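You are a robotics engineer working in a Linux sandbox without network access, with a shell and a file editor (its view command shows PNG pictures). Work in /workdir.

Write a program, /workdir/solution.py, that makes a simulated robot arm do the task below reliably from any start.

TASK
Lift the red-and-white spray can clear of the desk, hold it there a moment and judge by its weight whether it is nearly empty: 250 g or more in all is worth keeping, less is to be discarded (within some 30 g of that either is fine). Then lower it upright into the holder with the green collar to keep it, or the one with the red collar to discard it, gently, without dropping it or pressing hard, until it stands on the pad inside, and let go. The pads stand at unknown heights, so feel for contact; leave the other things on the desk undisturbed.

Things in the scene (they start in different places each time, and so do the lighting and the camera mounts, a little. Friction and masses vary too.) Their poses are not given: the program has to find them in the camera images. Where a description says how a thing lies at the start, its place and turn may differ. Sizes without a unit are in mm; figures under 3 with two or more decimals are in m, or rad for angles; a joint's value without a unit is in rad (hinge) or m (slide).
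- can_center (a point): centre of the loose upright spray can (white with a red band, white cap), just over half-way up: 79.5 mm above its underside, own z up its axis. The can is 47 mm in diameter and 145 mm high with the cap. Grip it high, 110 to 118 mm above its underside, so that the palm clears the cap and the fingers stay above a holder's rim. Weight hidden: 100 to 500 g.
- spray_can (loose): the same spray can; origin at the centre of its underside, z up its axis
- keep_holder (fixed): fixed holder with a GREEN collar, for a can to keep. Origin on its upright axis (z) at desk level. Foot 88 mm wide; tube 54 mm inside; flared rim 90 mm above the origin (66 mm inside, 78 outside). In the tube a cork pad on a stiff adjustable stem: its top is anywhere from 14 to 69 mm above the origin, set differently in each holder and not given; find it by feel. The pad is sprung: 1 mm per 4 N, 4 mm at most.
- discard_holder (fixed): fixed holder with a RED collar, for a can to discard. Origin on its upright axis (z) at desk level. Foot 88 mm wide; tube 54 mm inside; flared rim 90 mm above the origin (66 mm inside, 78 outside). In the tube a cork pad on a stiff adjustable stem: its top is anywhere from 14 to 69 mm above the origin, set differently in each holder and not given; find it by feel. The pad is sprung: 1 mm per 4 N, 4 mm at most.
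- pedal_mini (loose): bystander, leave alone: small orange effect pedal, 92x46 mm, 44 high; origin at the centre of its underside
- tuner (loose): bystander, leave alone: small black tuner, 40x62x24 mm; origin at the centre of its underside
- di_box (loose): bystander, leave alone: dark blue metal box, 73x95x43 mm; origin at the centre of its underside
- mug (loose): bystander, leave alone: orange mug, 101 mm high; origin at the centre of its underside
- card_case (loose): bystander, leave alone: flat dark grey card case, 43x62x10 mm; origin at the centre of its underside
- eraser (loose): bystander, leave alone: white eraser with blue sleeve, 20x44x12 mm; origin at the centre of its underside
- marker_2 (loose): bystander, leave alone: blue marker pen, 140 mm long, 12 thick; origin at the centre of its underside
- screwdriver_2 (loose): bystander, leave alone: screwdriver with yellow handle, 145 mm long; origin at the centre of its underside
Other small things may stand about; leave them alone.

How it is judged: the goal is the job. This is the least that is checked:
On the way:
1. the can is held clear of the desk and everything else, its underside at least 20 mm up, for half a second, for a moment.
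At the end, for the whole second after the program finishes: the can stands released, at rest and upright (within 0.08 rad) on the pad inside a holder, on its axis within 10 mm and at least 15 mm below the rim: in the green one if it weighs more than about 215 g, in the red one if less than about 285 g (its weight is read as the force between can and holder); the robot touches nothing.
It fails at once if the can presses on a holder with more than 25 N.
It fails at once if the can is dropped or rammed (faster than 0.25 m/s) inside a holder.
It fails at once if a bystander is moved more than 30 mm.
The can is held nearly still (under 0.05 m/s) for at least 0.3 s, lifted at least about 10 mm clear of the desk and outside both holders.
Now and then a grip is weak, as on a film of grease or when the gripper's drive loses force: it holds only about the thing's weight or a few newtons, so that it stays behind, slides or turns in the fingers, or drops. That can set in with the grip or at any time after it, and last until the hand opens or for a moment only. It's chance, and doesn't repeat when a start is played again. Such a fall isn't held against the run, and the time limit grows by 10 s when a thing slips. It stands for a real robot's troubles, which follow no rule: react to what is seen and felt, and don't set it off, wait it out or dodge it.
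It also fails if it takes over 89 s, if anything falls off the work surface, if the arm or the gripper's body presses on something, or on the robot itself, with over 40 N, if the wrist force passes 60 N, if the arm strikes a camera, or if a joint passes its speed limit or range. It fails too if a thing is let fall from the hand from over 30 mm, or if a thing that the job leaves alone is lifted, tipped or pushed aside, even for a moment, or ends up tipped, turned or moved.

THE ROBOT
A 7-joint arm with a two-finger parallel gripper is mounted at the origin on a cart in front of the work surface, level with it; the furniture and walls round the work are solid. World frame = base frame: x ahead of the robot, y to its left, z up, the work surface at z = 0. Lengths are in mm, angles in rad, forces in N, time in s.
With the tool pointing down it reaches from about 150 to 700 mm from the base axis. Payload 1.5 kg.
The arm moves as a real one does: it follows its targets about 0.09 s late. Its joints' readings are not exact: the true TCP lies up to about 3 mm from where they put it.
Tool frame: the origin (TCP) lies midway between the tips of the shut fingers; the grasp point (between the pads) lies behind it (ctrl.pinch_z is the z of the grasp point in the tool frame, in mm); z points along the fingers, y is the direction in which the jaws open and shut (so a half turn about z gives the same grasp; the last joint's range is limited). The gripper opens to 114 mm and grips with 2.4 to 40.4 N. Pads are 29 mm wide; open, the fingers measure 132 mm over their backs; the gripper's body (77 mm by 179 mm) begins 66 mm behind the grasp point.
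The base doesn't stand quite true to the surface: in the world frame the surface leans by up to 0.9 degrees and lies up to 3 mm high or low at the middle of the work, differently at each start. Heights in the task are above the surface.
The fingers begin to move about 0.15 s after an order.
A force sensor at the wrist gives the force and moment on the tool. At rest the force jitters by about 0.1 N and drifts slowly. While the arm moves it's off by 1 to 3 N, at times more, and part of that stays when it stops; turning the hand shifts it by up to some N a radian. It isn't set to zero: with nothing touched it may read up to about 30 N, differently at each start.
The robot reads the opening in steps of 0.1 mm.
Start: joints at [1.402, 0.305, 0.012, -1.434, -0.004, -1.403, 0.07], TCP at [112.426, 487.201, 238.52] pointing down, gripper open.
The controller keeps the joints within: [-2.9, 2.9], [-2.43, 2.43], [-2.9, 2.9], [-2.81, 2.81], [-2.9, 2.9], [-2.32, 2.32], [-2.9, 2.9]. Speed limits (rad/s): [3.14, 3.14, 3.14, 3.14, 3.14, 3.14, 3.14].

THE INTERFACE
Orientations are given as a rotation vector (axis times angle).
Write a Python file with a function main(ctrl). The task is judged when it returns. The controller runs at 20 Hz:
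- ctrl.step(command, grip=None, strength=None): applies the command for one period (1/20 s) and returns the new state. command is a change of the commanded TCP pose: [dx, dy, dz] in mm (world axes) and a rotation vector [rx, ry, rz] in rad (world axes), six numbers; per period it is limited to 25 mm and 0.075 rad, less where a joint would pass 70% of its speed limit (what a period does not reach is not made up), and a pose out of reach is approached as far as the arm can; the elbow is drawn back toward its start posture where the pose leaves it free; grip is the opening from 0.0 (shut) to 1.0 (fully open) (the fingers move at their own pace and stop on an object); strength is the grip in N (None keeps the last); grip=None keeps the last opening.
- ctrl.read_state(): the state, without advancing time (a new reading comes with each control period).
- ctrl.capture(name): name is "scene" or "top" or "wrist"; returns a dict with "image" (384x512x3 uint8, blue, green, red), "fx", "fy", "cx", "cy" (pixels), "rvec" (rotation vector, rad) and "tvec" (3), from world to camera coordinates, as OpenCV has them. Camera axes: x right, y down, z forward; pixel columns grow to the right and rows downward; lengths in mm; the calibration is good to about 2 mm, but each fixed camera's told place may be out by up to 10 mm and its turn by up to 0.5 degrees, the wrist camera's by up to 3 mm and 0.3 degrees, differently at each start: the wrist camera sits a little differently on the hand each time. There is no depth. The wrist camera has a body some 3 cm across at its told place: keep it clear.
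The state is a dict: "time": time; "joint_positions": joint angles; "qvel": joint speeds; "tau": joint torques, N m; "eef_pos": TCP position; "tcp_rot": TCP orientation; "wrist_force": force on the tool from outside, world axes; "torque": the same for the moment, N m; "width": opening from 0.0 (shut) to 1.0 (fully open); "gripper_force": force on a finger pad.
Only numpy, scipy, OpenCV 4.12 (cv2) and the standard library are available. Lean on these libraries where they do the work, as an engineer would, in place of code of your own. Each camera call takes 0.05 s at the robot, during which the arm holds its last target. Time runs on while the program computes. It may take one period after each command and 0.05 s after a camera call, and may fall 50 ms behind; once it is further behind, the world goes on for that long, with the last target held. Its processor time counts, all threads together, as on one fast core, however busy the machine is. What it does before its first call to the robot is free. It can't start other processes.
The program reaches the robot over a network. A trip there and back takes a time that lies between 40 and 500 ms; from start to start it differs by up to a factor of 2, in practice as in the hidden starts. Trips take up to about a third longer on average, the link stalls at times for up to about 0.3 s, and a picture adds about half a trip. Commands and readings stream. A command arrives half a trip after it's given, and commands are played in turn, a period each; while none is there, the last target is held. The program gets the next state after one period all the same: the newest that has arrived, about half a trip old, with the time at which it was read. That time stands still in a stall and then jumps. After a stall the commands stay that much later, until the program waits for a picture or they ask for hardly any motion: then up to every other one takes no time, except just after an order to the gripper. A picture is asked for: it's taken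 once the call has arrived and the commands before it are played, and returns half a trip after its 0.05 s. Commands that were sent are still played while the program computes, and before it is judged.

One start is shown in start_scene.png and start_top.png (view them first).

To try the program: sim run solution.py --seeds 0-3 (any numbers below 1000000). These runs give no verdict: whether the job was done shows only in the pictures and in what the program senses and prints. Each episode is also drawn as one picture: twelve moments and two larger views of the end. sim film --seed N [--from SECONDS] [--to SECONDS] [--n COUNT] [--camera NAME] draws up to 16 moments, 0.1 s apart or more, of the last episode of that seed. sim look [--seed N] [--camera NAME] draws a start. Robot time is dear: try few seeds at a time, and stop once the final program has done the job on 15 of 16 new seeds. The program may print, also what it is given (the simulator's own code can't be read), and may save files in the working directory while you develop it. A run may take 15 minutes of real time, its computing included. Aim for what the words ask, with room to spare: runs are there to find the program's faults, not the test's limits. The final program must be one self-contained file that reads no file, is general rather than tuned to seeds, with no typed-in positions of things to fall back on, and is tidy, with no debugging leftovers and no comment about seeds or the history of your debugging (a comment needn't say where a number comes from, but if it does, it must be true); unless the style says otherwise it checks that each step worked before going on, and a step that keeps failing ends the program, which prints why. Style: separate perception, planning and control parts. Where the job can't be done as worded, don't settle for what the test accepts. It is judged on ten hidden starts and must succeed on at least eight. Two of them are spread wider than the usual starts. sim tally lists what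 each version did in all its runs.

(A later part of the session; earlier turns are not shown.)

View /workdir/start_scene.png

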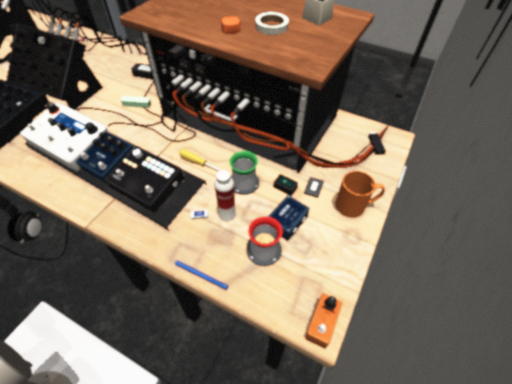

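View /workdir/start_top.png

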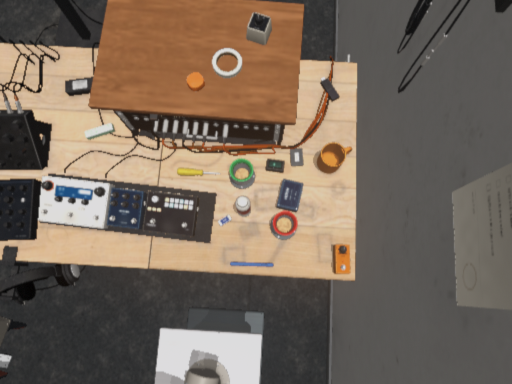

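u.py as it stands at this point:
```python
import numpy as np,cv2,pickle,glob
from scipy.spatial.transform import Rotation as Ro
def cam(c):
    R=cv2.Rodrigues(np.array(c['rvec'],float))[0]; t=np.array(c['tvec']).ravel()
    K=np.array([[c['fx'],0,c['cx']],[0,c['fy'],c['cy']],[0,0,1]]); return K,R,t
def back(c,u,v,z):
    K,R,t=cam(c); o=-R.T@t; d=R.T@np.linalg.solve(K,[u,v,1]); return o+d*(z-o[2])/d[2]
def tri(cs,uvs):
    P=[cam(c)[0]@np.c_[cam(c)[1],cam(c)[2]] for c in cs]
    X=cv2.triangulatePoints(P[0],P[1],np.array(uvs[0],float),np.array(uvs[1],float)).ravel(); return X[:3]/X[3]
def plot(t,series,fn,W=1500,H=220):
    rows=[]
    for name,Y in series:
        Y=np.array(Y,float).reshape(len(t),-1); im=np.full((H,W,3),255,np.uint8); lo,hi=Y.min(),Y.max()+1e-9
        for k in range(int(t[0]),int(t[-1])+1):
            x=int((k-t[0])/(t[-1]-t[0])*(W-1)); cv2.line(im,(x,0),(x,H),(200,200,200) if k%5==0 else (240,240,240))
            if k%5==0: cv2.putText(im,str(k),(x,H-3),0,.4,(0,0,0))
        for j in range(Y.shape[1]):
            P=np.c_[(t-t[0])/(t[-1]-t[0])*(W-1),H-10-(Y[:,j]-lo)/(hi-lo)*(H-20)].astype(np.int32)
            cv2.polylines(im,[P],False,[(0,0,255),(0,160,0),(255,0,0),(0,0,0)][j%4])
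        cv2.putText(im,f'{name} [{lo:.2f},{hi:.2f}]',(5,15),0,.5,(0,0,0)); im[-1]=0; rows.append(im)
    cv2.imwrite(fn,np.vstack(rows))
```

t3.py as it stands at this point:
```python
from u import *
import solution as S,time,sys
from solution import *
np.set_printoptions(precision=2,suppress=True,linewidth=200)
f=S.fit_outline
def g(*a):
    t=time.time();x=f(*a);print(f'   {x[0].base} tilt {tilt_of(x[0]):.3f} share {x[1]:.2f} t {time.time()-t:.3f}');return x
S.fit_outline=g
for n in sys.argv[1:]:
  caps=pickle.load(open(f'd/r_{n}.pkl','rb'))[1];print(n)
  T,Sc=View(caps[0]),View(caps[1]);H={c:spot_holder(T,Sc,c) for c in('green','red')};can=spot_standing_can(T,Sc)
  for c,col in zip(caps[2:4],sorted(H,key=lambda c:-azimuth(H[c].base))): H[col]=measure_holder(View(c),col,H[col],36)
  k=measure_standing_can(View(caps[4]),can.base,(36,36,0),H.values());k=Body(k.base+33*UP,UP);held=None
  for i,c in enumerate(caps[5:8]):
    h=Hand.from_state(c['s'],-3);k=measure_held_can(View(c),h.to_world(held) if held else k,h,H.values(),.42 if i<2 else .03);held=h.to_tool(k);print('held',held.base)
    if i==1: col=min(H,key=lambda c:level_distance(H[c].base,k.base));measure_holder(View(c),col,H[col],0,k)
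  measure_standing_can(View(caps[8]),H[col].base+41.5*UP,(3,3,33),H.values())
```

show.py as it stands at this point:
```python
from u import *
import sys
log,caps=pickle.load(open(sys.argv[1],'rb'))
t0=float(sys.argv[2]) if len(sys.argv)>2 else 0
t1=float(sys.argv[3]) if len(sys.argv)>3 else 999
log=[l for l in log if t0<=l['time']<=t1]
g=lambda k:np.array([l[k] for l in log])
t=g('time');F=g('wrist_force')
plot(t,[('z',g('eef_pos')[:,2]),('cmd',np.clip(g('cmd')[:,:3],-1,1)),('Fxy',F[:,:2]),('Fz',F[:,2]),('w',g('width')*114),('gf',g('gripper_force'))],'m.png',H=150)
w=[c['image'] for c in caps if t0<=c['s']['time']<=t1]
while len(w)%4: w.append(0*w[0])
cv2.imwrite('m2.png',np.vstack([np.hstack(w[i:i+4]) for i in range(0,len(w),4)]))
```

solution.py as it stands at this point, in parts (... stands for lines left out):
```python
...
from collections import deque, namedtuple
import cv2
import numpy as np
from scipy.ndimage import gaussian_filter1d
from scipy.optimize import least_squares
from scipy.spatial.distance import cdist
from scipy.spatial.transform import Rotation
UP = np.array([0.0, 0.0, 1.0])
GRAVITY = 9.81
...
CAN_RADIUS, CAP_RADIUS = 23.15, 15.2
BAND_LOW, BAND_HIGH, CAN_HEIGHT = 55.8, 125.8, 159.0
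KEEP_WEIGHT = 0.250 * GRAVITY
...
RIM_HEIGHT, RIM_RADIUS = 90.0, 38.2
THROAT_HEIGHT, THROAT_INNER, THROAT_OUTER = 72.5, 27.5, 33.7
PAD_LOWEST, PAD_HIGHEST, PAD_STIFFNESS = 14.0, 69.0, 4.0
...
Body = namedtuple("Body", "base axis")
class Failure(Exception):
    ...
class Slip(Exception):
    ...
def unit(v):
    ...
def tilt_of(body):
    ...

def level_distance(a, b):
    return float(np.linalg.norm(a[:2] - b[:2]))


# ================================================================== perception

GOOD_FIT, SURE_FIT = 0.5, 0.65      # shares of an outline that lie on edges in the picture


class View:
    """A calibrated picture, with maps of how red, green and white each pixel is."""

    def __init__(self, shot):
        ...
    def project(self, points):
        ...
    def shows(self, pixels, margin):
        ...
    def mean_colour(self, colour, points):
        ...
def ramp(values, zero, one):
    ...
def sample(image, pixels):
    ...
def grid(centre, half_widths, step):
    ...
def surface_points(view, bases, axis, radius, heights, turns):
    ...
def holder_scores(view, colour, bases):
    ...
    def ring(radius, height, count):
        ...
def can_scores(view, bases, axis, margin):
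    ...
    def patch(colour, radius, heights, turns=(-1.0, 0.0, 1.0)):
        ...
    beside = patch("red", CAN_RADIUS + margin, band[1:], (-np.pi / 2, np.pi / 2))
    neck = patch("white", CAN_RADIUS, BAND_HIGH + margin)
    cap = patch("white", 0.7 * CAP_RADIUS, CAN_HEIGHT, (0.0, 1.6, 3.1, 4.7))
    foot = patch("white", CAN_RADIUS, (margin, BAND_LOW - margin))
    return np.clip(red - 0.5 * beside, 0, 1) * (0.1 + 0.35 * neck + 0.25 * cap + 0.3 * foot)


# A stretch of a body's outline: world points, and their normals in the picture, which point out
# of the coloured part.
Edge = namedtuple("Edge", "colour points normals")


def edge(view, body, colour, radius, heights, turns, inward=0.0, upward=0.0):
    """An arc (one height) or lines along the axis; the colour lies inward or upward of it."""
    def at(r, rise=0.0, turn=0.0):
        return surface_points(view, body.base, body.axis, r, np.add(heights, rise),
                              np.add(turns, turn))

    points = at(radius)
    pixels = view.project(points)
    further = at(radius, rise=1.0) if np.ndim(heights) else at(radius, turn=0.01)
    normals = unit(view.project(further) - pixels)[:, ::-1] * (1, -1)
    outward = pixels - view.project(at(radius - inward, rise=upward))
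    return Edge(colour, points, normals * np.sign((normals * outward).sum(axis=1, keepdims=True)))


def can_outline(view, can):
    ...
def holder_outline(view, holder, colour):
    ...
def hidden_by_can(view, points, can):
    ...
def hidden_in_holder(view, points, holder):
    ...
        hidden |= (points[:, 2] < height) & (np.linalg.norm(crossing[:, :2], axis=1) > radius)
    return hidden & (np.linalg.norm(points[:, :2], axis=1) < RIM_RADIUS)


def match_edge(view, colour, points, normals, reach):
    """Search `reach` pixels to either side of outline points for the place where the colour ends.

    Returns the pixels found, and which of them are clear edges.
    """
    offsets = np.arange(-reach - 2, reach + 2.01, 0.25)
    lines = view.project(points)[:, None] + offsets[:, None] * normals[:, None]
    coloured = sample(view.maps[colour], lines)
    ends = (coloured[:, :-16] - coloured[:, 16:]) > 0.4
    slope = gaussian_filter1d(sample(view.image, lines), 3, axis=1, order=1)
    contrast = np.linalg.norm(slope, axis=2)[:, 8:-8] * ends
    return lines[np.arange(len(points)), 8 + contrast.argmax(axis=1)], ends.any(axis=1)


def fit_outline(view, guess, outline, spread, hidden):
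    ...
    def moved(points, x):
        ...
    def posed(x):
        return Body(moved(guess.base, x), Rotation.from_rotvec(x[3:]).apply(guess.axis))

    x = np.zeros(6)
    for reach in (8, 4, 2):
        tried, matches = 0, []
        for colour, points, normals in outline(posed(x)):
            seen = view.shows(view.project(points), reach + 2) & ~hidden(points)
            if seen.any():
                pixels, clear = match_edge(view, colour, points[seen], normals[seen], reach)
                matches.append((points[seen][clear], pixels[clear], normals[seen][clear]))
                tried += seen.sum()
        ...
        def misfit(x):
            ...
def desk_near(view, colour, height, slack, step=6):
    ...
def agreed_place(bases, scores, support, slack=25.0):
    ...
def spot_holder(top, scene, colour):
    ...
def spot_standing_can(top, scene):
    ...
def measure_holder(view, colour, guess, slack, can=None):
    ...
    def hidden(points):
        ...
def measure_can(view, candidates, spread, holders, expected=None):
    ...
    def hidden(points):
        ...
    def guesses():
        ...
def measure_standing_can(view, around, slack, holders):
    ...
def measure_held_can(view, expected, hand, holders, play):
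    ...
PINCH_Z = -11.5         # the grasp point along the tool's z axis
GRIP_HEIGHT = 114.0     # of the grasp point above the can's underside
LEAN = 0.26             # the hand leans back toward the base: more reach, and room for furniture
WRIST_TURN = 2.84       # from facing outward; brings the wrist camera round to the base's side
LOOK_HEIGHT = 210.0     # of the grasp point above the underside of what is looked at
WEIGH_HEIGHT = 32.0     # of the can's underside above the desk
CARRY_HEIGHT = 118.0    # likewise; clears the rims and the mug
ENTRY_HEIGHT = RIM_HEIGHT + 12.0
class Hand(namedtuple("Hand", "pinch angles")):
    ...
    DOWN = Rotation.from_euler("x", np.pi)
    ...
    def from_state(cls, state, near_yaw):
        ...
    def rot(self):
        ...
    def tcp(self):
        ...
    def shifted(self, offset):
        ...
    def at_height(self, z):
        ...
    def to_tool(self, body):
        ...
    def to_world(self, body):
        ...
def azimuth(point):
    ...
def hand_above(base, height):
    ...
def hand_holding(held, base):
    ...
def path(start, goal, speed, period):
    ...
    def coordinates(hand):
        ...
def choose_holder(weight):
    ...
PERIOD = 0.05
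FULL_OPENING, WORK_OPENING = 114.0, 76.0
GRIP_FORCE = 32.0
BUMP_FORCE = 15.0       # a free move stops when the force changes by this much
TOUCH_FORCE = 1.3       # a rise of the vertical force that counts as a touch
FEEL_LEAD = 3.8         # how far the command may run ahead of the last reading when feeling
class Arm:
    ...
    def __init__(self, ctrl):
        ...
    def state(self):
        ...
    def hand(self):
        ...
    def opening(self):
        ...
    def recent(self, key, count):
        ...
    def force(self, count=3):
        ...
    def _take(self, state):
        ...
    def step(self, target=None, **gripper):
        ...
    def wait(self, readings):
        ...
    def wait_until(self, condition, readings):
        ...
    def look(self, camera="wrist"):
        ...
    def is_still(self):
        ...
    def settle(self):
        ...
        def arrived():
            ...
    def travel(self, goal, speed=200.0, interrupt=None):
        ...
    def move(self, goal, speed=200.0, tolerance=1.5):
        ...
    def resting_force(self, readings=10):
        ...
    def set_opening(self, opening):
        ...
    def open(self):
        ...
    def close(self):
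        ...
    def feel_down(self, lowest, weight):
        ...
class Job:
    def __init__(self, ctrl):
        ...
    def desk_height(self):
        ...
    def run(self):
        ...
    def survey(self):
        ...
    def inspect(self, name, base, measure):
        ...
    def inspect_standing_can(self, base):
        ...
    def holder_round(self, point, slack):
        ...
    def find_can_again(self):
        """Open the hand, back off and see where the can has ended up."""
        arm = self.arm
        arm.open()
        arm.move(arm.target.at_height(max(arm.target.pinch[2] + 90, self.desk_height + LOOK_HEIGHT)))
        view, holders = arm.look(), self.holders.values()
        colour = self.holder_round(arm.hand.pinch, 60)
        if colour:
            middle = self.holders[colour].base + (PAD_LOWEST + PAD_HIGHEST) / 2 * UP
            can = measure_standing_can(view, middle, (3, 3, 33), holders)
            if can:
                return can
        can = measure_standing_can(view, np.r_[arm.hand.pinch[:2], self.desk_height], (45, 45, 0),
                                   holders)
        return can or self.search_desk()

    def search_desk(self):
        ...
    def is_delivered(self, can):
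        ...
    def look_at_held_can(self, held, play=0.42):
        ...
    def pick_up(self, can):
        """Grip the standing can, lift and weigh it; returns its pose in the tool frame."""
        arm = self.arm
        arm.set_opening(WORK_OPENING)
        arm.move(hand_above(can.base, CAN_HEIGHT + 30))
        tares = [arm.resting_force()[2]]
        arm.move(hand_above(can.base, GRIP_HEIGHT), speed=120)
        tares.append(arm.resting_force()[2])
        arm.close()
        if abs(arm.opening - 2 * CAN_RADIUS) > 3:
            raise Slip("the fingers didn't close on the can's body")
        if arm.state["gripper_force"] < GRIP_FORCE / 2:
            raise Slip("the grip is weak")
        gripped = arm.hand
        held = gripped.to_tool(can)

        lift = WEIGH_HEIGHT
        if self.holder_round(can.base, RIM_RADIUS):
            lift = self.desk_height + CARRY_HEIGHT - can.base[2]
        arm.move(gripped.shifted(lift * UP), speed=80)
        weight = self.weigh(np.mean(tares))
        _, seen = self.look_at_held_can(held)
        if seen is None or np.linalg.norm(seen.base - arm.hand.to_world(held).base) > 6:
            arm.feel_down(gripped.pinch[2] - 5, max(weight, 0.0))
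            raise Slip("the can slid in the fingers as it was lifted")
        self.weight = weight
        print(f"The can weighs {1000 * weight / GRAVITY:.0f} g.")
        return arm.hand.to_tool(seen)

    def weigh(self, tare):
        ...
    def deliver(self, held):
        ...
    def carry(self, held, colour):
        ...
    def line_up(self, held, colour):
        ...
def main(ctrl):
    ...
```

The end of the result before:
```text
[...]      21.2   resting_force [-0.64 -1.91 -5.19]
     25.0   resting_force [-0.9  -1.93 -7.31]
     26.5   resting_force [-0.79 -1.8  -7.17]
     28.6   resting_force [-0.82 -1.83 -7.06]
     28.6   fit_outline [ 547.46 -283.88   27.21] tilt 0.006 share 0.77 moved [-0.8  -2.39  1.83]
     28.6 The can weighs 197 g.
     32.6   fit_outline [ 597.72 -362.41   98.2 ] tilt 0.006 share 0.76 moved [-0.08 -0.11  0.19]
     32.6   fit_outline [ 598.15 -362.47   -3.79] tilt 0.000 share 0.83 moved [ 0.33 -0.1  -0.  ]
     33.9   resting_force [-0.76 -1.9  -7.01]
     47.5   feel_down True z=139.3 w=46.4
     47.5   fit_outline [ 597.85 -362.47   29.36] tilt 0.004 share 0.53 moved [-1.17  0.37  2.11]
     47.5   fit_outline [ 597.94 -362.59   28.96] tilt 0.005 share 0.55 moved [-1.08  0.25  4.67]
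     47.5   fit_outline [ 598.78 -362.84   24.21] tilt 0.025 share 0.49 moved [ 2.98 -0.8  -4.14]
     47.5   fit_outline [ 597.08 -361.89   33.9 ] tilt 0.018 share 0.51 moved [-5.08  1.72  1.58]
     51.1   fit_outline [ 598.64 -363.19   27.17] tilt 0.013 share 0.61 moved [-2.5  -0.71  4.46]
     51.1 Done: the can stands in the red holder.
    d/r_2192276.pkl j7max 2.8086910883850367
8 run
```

```bash
cd /workdir; cat > stat.py.txt <<'E'
E
rm stat.py.txt; cat > st.py <<'E'
from u import *
import sys
for fn in sorted(glob.glob('d/r_*.pkl')):
  log,caps=pickle.load(open(fn,'rb'));g=lambda k:np.array([l[k] for l in log]);w=g('width')*114;gf=g('gripper_force');t=g('time');F=g('wrist_force')[:,2]
  i=np.where(w<47.5)[0]
  if not len(i): continue
  a,b=i[0]+3,i[-1]-2;hang=np.median(F[b-120:b-50])
  print(fn,'gf min %.1f'%gf[a:b].min(),'w %.1f %.1f'%(w[a:b].min(),w[a:b].max()),'hold %.1f'%(t[b]-t[a]),'pad peak %.1f'%(F[a:b].max()-hang),'W2 %.0f'%((np.mean(F[b+5:b+14])-hang)*102),'noise %.2f'%F[b-120:b-50].std(),'cap %.2f'%(caps[1]['s']['time']-caps[0]['s']['time']),'maxgap %.2f'%np.diff(t[b-150:b-30]).max())
E
python3 st.py
```

```text
d/r_2189135.pkl gf min 32.0 w 46.4 46.4 hold 20.8 pad peak 10.4 W2 483 noise 0.20 cap 0.42 maxgap 0.08
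d/r_2189192.pkl gf min 32.0 w 46.4 46.4 hold 20.5 pad peak 9.3 W2 338 noise 0.20 cap 0.56 maxgap 0.12
d/r_2189322.pkl gf min 32.0 w 46.4 46.4 hold 28.0 pad peak 8.9 W2 293 noise 0.22 cap 0.51 maxgap 0.08
d/r_2191261.pkl gf min 32.0 w 46.4 46.4 hold 18.7 pad peak 9.6 W2 430 noise 0.20 cap 0.42 maxgap 0.19
d/r_2191330.pkl gf min 32.0 w 46.4 46.4 hold 21.1 pad peak 8.4 W2 253 noise 0.19 cap 0.43 maxgap 0.08
d/r_2191350.pkl gf min 32.0 w 46.4 46.4 hold 21.9 pad peak 9.0 W2 344 noise 0.16 cap 0.49 maxgap 0.14
d/r_2191406.pkl gf min 32.0 w 46.4 46.4 hold 27.6 pad peak 9.0 W2 208 noise 0.17 cap 0.54 maxgap 0.08
d/r_2191958.pkl gf min 32.0 w 46.4 46.4 hold 16.1 pad peak 10.1 W2 336 noise 0.20 cap 0.56 maxgap 0.07
d/r_2192171.pkl gf min 32.0 w 46.4 46.4 hold 22.5 pad peak 7.8 W2 227 noise 0.20 cap 0.53 maxgap 0.08
d/r_2192201.pkl gf min 32.0 w 46.4 46.4 hold 23.3 pad peak 7.1 W2 242 noise 0.17 cap 0.67 maxgap 0.08
d/r_2192276.pkl gf min 32.0 w 46.4 46.4 hold 26.3 pad peak 7.9 W2 210 noise 0.16 cap 0.64 maxgap 0.08
```

```bash
cd /workdir; python3 - <<'E'
s=open('solution.py').read()
def sub(a,b):
    global s
    assert a in s,a
    s=s.replace(a,b)
sub('''# A stretch of a body's outline: world points, and their normals in the picture, which point out
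# of the coloured part.
Edge = namedtuple("Edge", "colour points normals")''','''# A stretch of a body's outline: world points; their normals in the picture, which point out of the
# coloured part; and whether it borders on the background, which may happen to have the same colour.
Edge = namedtuple("Edge", "colour points normals on_background")''')
sub('''    return Edge(colour, points, normals * np.sign((normals * outward).sum(axis=1, keepdims=True)))''','''    normals *= np.sign((normals * outward).sum(axis=1, keepdims=True))
    return Edge(colour, points, normals, on_background=inward > 0 or colour == "white")''')
sub('''    Returns the pixels found, and which of them are clear edges.''','''    Returns the pixels found, which of them are clear edges, and where the colour just goes on.''')
sub('''    return lines[np.arange(len(points)), 8 + contrast.argmax(axis=1)], ends.any(axis=1)''','''    found, clear = lines[np.arange(len(points)), 8 + contrast.argmax(axis=1)], ends.any(axis=1)
    return found, clear, ~clear & (coloured[:, -8:].mean(axis=1) > 0.5)''')
sub("for colour, points, normals in outline","for colour, points, normals, on_background in outline")
sub('''                pixels, clear = match_edge(view, colour, points[seen], normals[seen], reach)
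                matches.append((points[seen][clear], pixels[clear], normals[seen][clear]))
                tried += seen.sum()''','''                points, normals = points[seen], normals[seen]
                pixels, clear, goes_on = match_edge(view, colour, points, normals, reach)
                matches.append((points[clear], pixels[clear], normals[clear]))
                tried += np.sum(~(goes_on & on_background))''')
sub("GOOD_FIT, SURE_FIT = 0.5, 0.65 ","GOOD_FIT, SURE_FIT = 0.55, 0.72")
sub('''        arm.set_opening(WORK_OPENING)
        arm.move(hand_above(can.base, CAN_HEIGHT + 30))
        tares = [arm.resting_force()[2]]
        arm.move(hand_above(can.base, GRIP_HEIGHT), speed=120)
        tares.append(arm.resting_force()[2])
''','''        arm.set_opening(WORK_OPENING)
        tares = []
        for height in (CAN_HEIGHT + 30, CAN_HEIGHT - 10, GRIP_HEIGHT):
            arm.move(hand_above(can.base, height), speed=120)
            tares.append(arm.resting_force(8)[2])
''')
sub('''            arm.feel_down(gripped.pinch[2] - 5, max(weight, 0.0))
''','''            if seen is None or seen.base[2] > can.base[2] + 4:
                arm.feel_down(gripped.pinch[2] - 5, max(weight, 0.0))
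''')
sub('''        arm.move(arm.target.at_height(max(arm.target.pinch[2] + 90, self.desk_height + LOOK_HEIGHT)))
''','''        underside = np.clip(arm.target.pinch[2] - GRIP_HEIGHT - self.desk_height, 0, PAD_HIGHEST)
        arm.move(arm.target.at_height(self.desk_height + underside + LOOK_HEIGHT), tolerance=12)
''')
open('solution.py','w').write(s)
E
python3 t3.py 2191406 2192201 2192171 2192276 2189322 | grep -v held
cat > mk.py <<'E'
import sys
# usage: mk.py out trigger_expr duration mode
out,trig,dur,mode=sys.argv[1:5]
hook=f'''
    S=dict(on=None,done=False,closed=None,z0=None)
    raw=r.step
    def step(cmd,**k):
        st=r.log[-1] if r.log else None
        if k.get('grip')==0.0: S['closed']=r.t; S['z0']=st['eef_pos'].copy()
        if k.get('grip'):
            S['closed']=None
            if S['on'] is not None: S['done']=True; k['strength']=32
        if S['closed'] and not S['done']:
            dt=r.t-S['closed']; d=st['eef_pos']-S['z0']; lat=np.hypot(d[0],d[1])
            if S['on'] is None and ({trig}):
                S['on']=r.t; S['n']=0; print('INJECT')
                k.update({mode})
            elif S['on'] is not None:
                S['n']+=1
                if S['n']>={dur}: S['done']=True; k.update(grip=0.0,strength=32)
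        x=raw(cmd,**k)
        return dict(x,gripper_force=32.0 if x['gripper_force']>1 else 0.0)
    r.step=step
'''
open(out,'w').write(open('solution.py').read()+open('wrap.txt').read().replace('    #HOOK\n',hook))
E
python3 mk.py devA.py "dt>0.4" 9999 "strength=2.4"; sim run devA.py --seeds 3
```

```text
2191406
   [661.81  14.28  -1.06] tilt 0.000 share 0.93 t 0.021
   [ 571.73 -303.83   -2.62] tilt 0.000 share 0.95 t 0.022
   [426.77 -58.33  -4.73] tilt 0.004 share 0.85 t 0.028
   [426.65 -58.6   28.5 ] tilt 0.009 share 0.87 t 0.029
   [ 571.35 -303.65   99.02] tilt 0.009 share 0.87 t 0.026
   [ 571.45 -303.68   -2.37] tilt 0.000 share 0.81 t 0.020
   [ 571.11 -303.84   27.72] tilt 0.005 share 0.90 t 0.029
   [ 571.53 -303.79   26.92] tilt 0.006 share 0.83 t 0.030
2192201
   [637.33 -41.03  -4.32] tilt 0.000 share 0.91 t 0.020
   [ 581.43 -360.89   -0.5 ] tilt 0.000 share 0.91 t 0.016
   [ 473.57 -154.76   -5.5 ] tilt 0.012 share 0.84 t 0.030
   [ 473.   -154.96   28.6 ] tilt 0.006 share 0.89 t 0.027
   [ 581.56 -360.81  101.02] tilt 0.006 share 0.89 t 0.029
   [ 581.61 -360.83   -0.63] tilt 0.000 share 0.85 t 0.020
   [ 581.65 -360.97   53.67] tilt 0.004 share 0.81 t 0.029
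   [ 581.98 -361.33   53.62] tilt 0.011 share 0.74 t 0.029
2192171
   [489.98 -63.43  -7.96] tilt 0.000 share 0.94 t 0.018
   [ 604.47 -177.59   -6.19] tilt 0.000 share 0.89 t 0.016
   [ 437.34 -358.97   -5.3 ] tilt 0.019 share 0.80 t 0.026
   [ 436.64 -358.37   28.47] tilt 0.004 share 0.86 t 0.030
   [ 604.45 -177.48   95.63] tilt 0.005 share 0.88 t 0.032
   [ 604.35 -177.38   -5.88] tilt 0.000 share 0.85 t 0.019
   [ 603.56 -177.23   38.92] tilt 0.003 share 0.80 t 0.033
   [ 604.91 -177.52   36.33] tilt 0.016 share 0.73 t 0.040
2192276
   [ 540.56 -119.88   -4.98] tilt 0.000 share 0.95 t 0.019
   [ 597.82 -362.37   -3.78] tilt 0.000 share 0.92 t 0.019
   [ 548.21 -281.5    -6.46] tilt 0.012 share 0.83 t 0.025
   [ 547.46 -283.88   27.18] tilt 0.006 share 0.87 t 0.028
   [ 597.73 -362.42   98.07] tilt 0.007 share 0.88 t 0.024
   [ 598.15 -362.47   -3.79] tilt 0.000 share 0.83 t 0.017
   [ 597.92 -362.48   29.09] tilt 0.005 share 0.85 t 0.024
   [ 598.62 -363.13   27.25] tilt 0.013 share 0.81 t 0.024
2189322
   [611.28 -31.93  -2.63] tilt 0.000 share 0.94 t 0.018
   [ 574.56 -369.11   -2.42] tilt 0.000 share 0.89 t 0.018
   [467.6  -86.45  -2.61] tilt 0.011 share 0.75 t 0.027
   [467.11 -87.58  30.48] tilt 0.016 share 0.84 t 0.028
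   [ 574.08 -368.79  100.68] tilt 0.013 share 0.86 t 0.026
   [ 574.02 -368.85   -1.97] tilt 0.000 share 0.83 t 0.019
   [ 574.39 -369.22   11.64] tilt 0.016 share 0.82 t 0.023
   [ 575.   -369.84   11.3 ] tilt 0.012 share 0.81 t 0.024
seed 3: ran (57.77 s, 0.11 s of it while the program computed)
  peaks (forces smoothed over 0.04 s; joint_speed as a share of its limit): {'wrist_N': 6.07, 'joint_speed': 0.26}
  printed:
      7.5   fit_outline [ 469.19 -161.16   -4.88] tilt 0.000 share 0.91 moved [ 3.19 -1.16 -4.88]
     10.2   fit_outline [ 667.3  -249.85   -3.11] tilt 0.000 share 0.92 moved [ 3.3   0.15 -3.11]
     13.0   fit_outline [523.   -55.83  -8.04] tilt 0.017 share 0.86 moved [-2.    1.17 -4.05]
     15.1   resting_force [ 1.3  -0.02 -0.61]
     17.2   resting_force [ 1.57  0.06 -0.51]
     20.2   resting_force [ 1.88 -0.04 -0.44]
     20.6 INJECT
     23.2   resting_force [ 1.89  0.09 -5.15]
     23.2   fit_outline [514.51 -56.96  16.63] tilt 0.064 share 0.26 moved [-8.47 -1.24 -7.44]
     23.2   fit_outline [520.07 -55.71  -6.21] tilt 0.017 share 0.88 moved [-3.56  0.01  8.74]
     23.2 Slip: the can slid in the fingers as it was lifted.
     26.0   fit_outline [520.66 -56.22  -8.41] tilt 0.018 share 0.81 moved [-2.24 -0.85 -4.41]
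     28.3   resting_force [ 1.88 -0.27 -0.65]
     30.0   resting_force [ 2.07  0.07 -0.28]
     31.7   resting_force [ 1.98 -0.02 -0.47]
     34.7   resting_force [ 1.96  0.01 -5.37]
     34.7   fit_outline [518.89 -55.58  20.25] tilt 0.011 share 0.90 moved [-1.88  0.46 -3.53]
     34.7 The can weighs 500 g.
     39.2   fit_outline [ 667.6  -249.57   98.55] tilt 0.013 share 0.91 moved [ 0.23 -0.02  0.  ]
     39.2   fit_outline [ 667.08 -249.92   -3.14] tilt 0.000 share 0.85 moved [-0.21 -0.07 -0.03]
     40.2   resting_force [ 1.79 -0.08 -4.93]
     52.8   feel_down True z=129.4 w=46.4
     52.8   fit_outline [ 667.3  -249.98   12.68] tilt 0.010 share 0.87 moved [-0.72  0.12  0.23]
     55.9   fit_outline [ 667.63 -250.69   13.17] tilt 0.022 share 0.79 moved [ 3.55 -0.76 -4.19]
     55.9 Done: the can stands in the green holder.
    d/r_2194397.pkl j7max 2.8072858547469512
seed 3 drawn, picture: /workdir/pics/film_15_3.png
1 run
```

```bash
cd /workdir; python3 show.py d/r_2194397.pkl 19 42
python3 mk.py devB.py "d[2]>45" 4 "strength=2.4"; python3 mk.py devC.py "lat>15" 9999 "strength=2.4";python3 mk.py devD.py "dt>11" 9999 "strength=2.4"
for x in B C D; do (sim run dev$x.py --seeds 3 > o$x.txt 2>&1); done; for x in B C D; do echo == $x; grep -v resting o$x.txt; done
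```

View /workdir/m.png

```text
== B
seed 3: ran (45.61 s, 0.05 s of it while the program computed)
  peaks (forces smoothed over 0.04 s; joint_speed as a share of its limit): {'wrist_N': 6.06, 'joint_speed': 0.26}
  printed:
      7.5   fit_outline [ 469.19 -161.16   -4.88] tilt 0.000 share 0.91 moved [ 3.19 -1.16 -4.88]
     10.2   fit_outline [ 667.3  -249.85   -3.11] tilt 0.000 share 0.92 moved [ 3.3   0.15 -3.11]
     13.0   fit_outline [523.   -55.83  -8.04] tilt 0.017 share 0.86 moved [-2.    1.17 -4.05]
     23.2   fit_outline [522.02 -55.27  25.81] tilt 0.012 share 0.88 moved [-0.96  0.52  1.75]
     23.2 The can weighs 471 g.
     24.4 INJECT
     27.7   fit_outline [ 667.44 -249.5    95.82] tilt 0.015 share 0.93 moved [ 0.1   0.12 -2.74]
     27.7   fit_outline [ 667.29 -249.95   -3.41] tilt 0.000 share 0.87 moved [-0.01 -0.1  -0.3 ]
     40.6   feel_down True z=127.9 w=46.4
     40.6   fit_outline [ 667.45 -250.2    12.94] tilt 0.012 share 0.87 moved [-0.54  0.03  0.16]
     43.7   fit_outline [ 667.91 -250.86   13.2 ] tilt 0.021 share 0.82 moved [ 3.62 -0.91 -3.88]
     43.7 Done: the can stands in the green holder.
    d/r_2195431.pkl j7max 2.799957186103184
seed 3 drawn, picture: /workdir/pics/film_16_3.png
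1 run
== C
seed 3: ran (37.66 s)
  peaks (forces smoothed over 0.04 s; joint_speed as a share of its limit): {'wrist_N': 6.03, 'joint_speed': 0.26}
  printed:
      7.5   fit_outline [ 469.19 -161.16   -4.88] tilt 0.000 share 0.91 moved [ 3.19 -1.16 -4.88]
     10.2   fit_outline [ 667.3  -249.85   -3.11] tilt 0.000 share 0.92 moved [ 3.3   0.15 -3.11]
     13.0   fit_outline [523.   -55.83  -8.04] tilt 0.017 share 0.86 moved [-2.    1.17 -4.05]
     23.2   fit_outline [522.02 -55.27  25.81] tilt 0.012 share 0.88 moved [-0.96  0.52  1.75]
     23.2 The can weighs 471 g.
     25.4 INJECT
     27.7 Slip: the can slid out of the fingers on the way.
     35.4 Stopped: the can no longer stands anywhere.
    d/r_2196226.pkl j7max 2.8441992344192055
seed 3 drawn, picture: /workdir/pics/film_17_3.png
1 run
== D
seed 3: ran (38.03 s)
  peaks (forces smoothed over 0.04 s; joint_speed as a share of its limit): {'wrist_N': 6.06, 'joint_speed': 0.26}
  printed:
      7.5   fit_outline [ 469.19 -161.16   -4.88] tilt 0.000 share 0.91 moved [ 3.19 -1.16 -4.88]
     10.2   fit_outline [ 667.3  -249.85   -3.11] tilt 0.000 share 0.92 moved [ 3.3   0.15 -3.11]
     13.0   fit_outline [523.   -55.83  -8.04] tilt 0.017 share 0.86 moved [-2.    1.17 -4.05]
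     23.2   fit_outline [522.02 -55.27  25.81] tilt 0.012 share 0.88 moved [-0.96  0.52  1.75]
     23.2 The can weighs 471 g.
     27.7   fit_outline [ 667.34 -249.64   98.46] tilt 0.012 share 0.85 moved [ 0.01  0.01 -0.1 ]
     27.7   fit_outline [ 667.26 -249.95   -3.35] tilt 0.000 share 0.85 moved [-0.03 -0.1  -0.24]
     31.2 INJECT
     32.8   feel_down False z=186.2 w=0.5
     32.8 Slip: the can slid out of the fingers at the holder.
     36.2   fit_outline [ 669.23 -250.72   11.94] tilt 0.021 share 0.81 moved [ 1.97 -0.77  0.8 ]
     36.2 Done: the can stands in the green holder.
    d/r_2196965.pkl j7max 2.810844542193301
seed 3 drawn, picture: /workdir/pics/film_18_3.png
1 run
```

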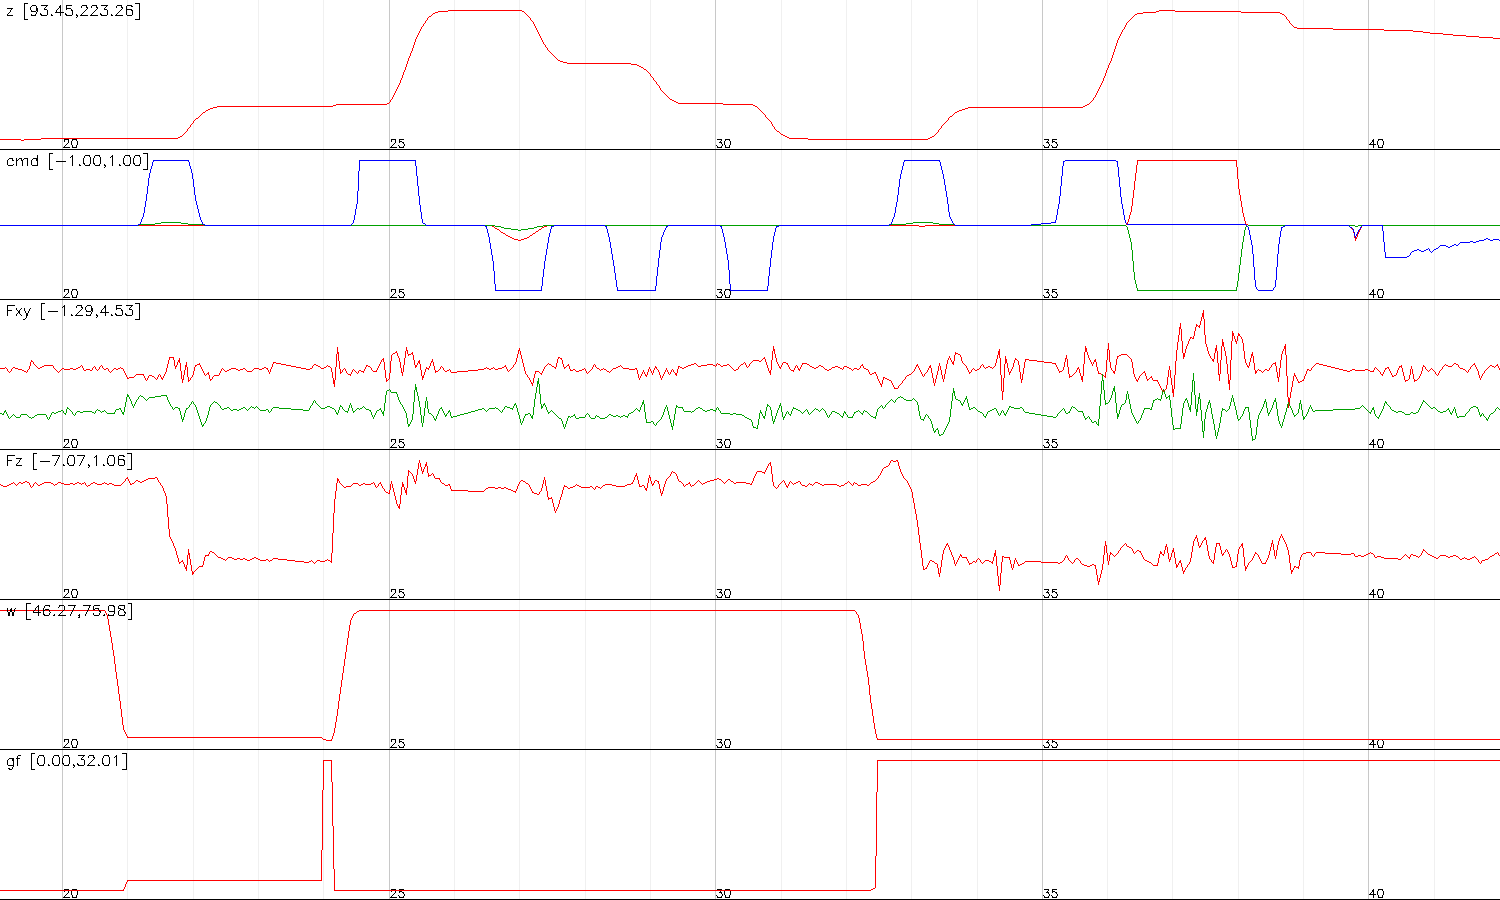

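View /workdir/pics/film_17_3.png

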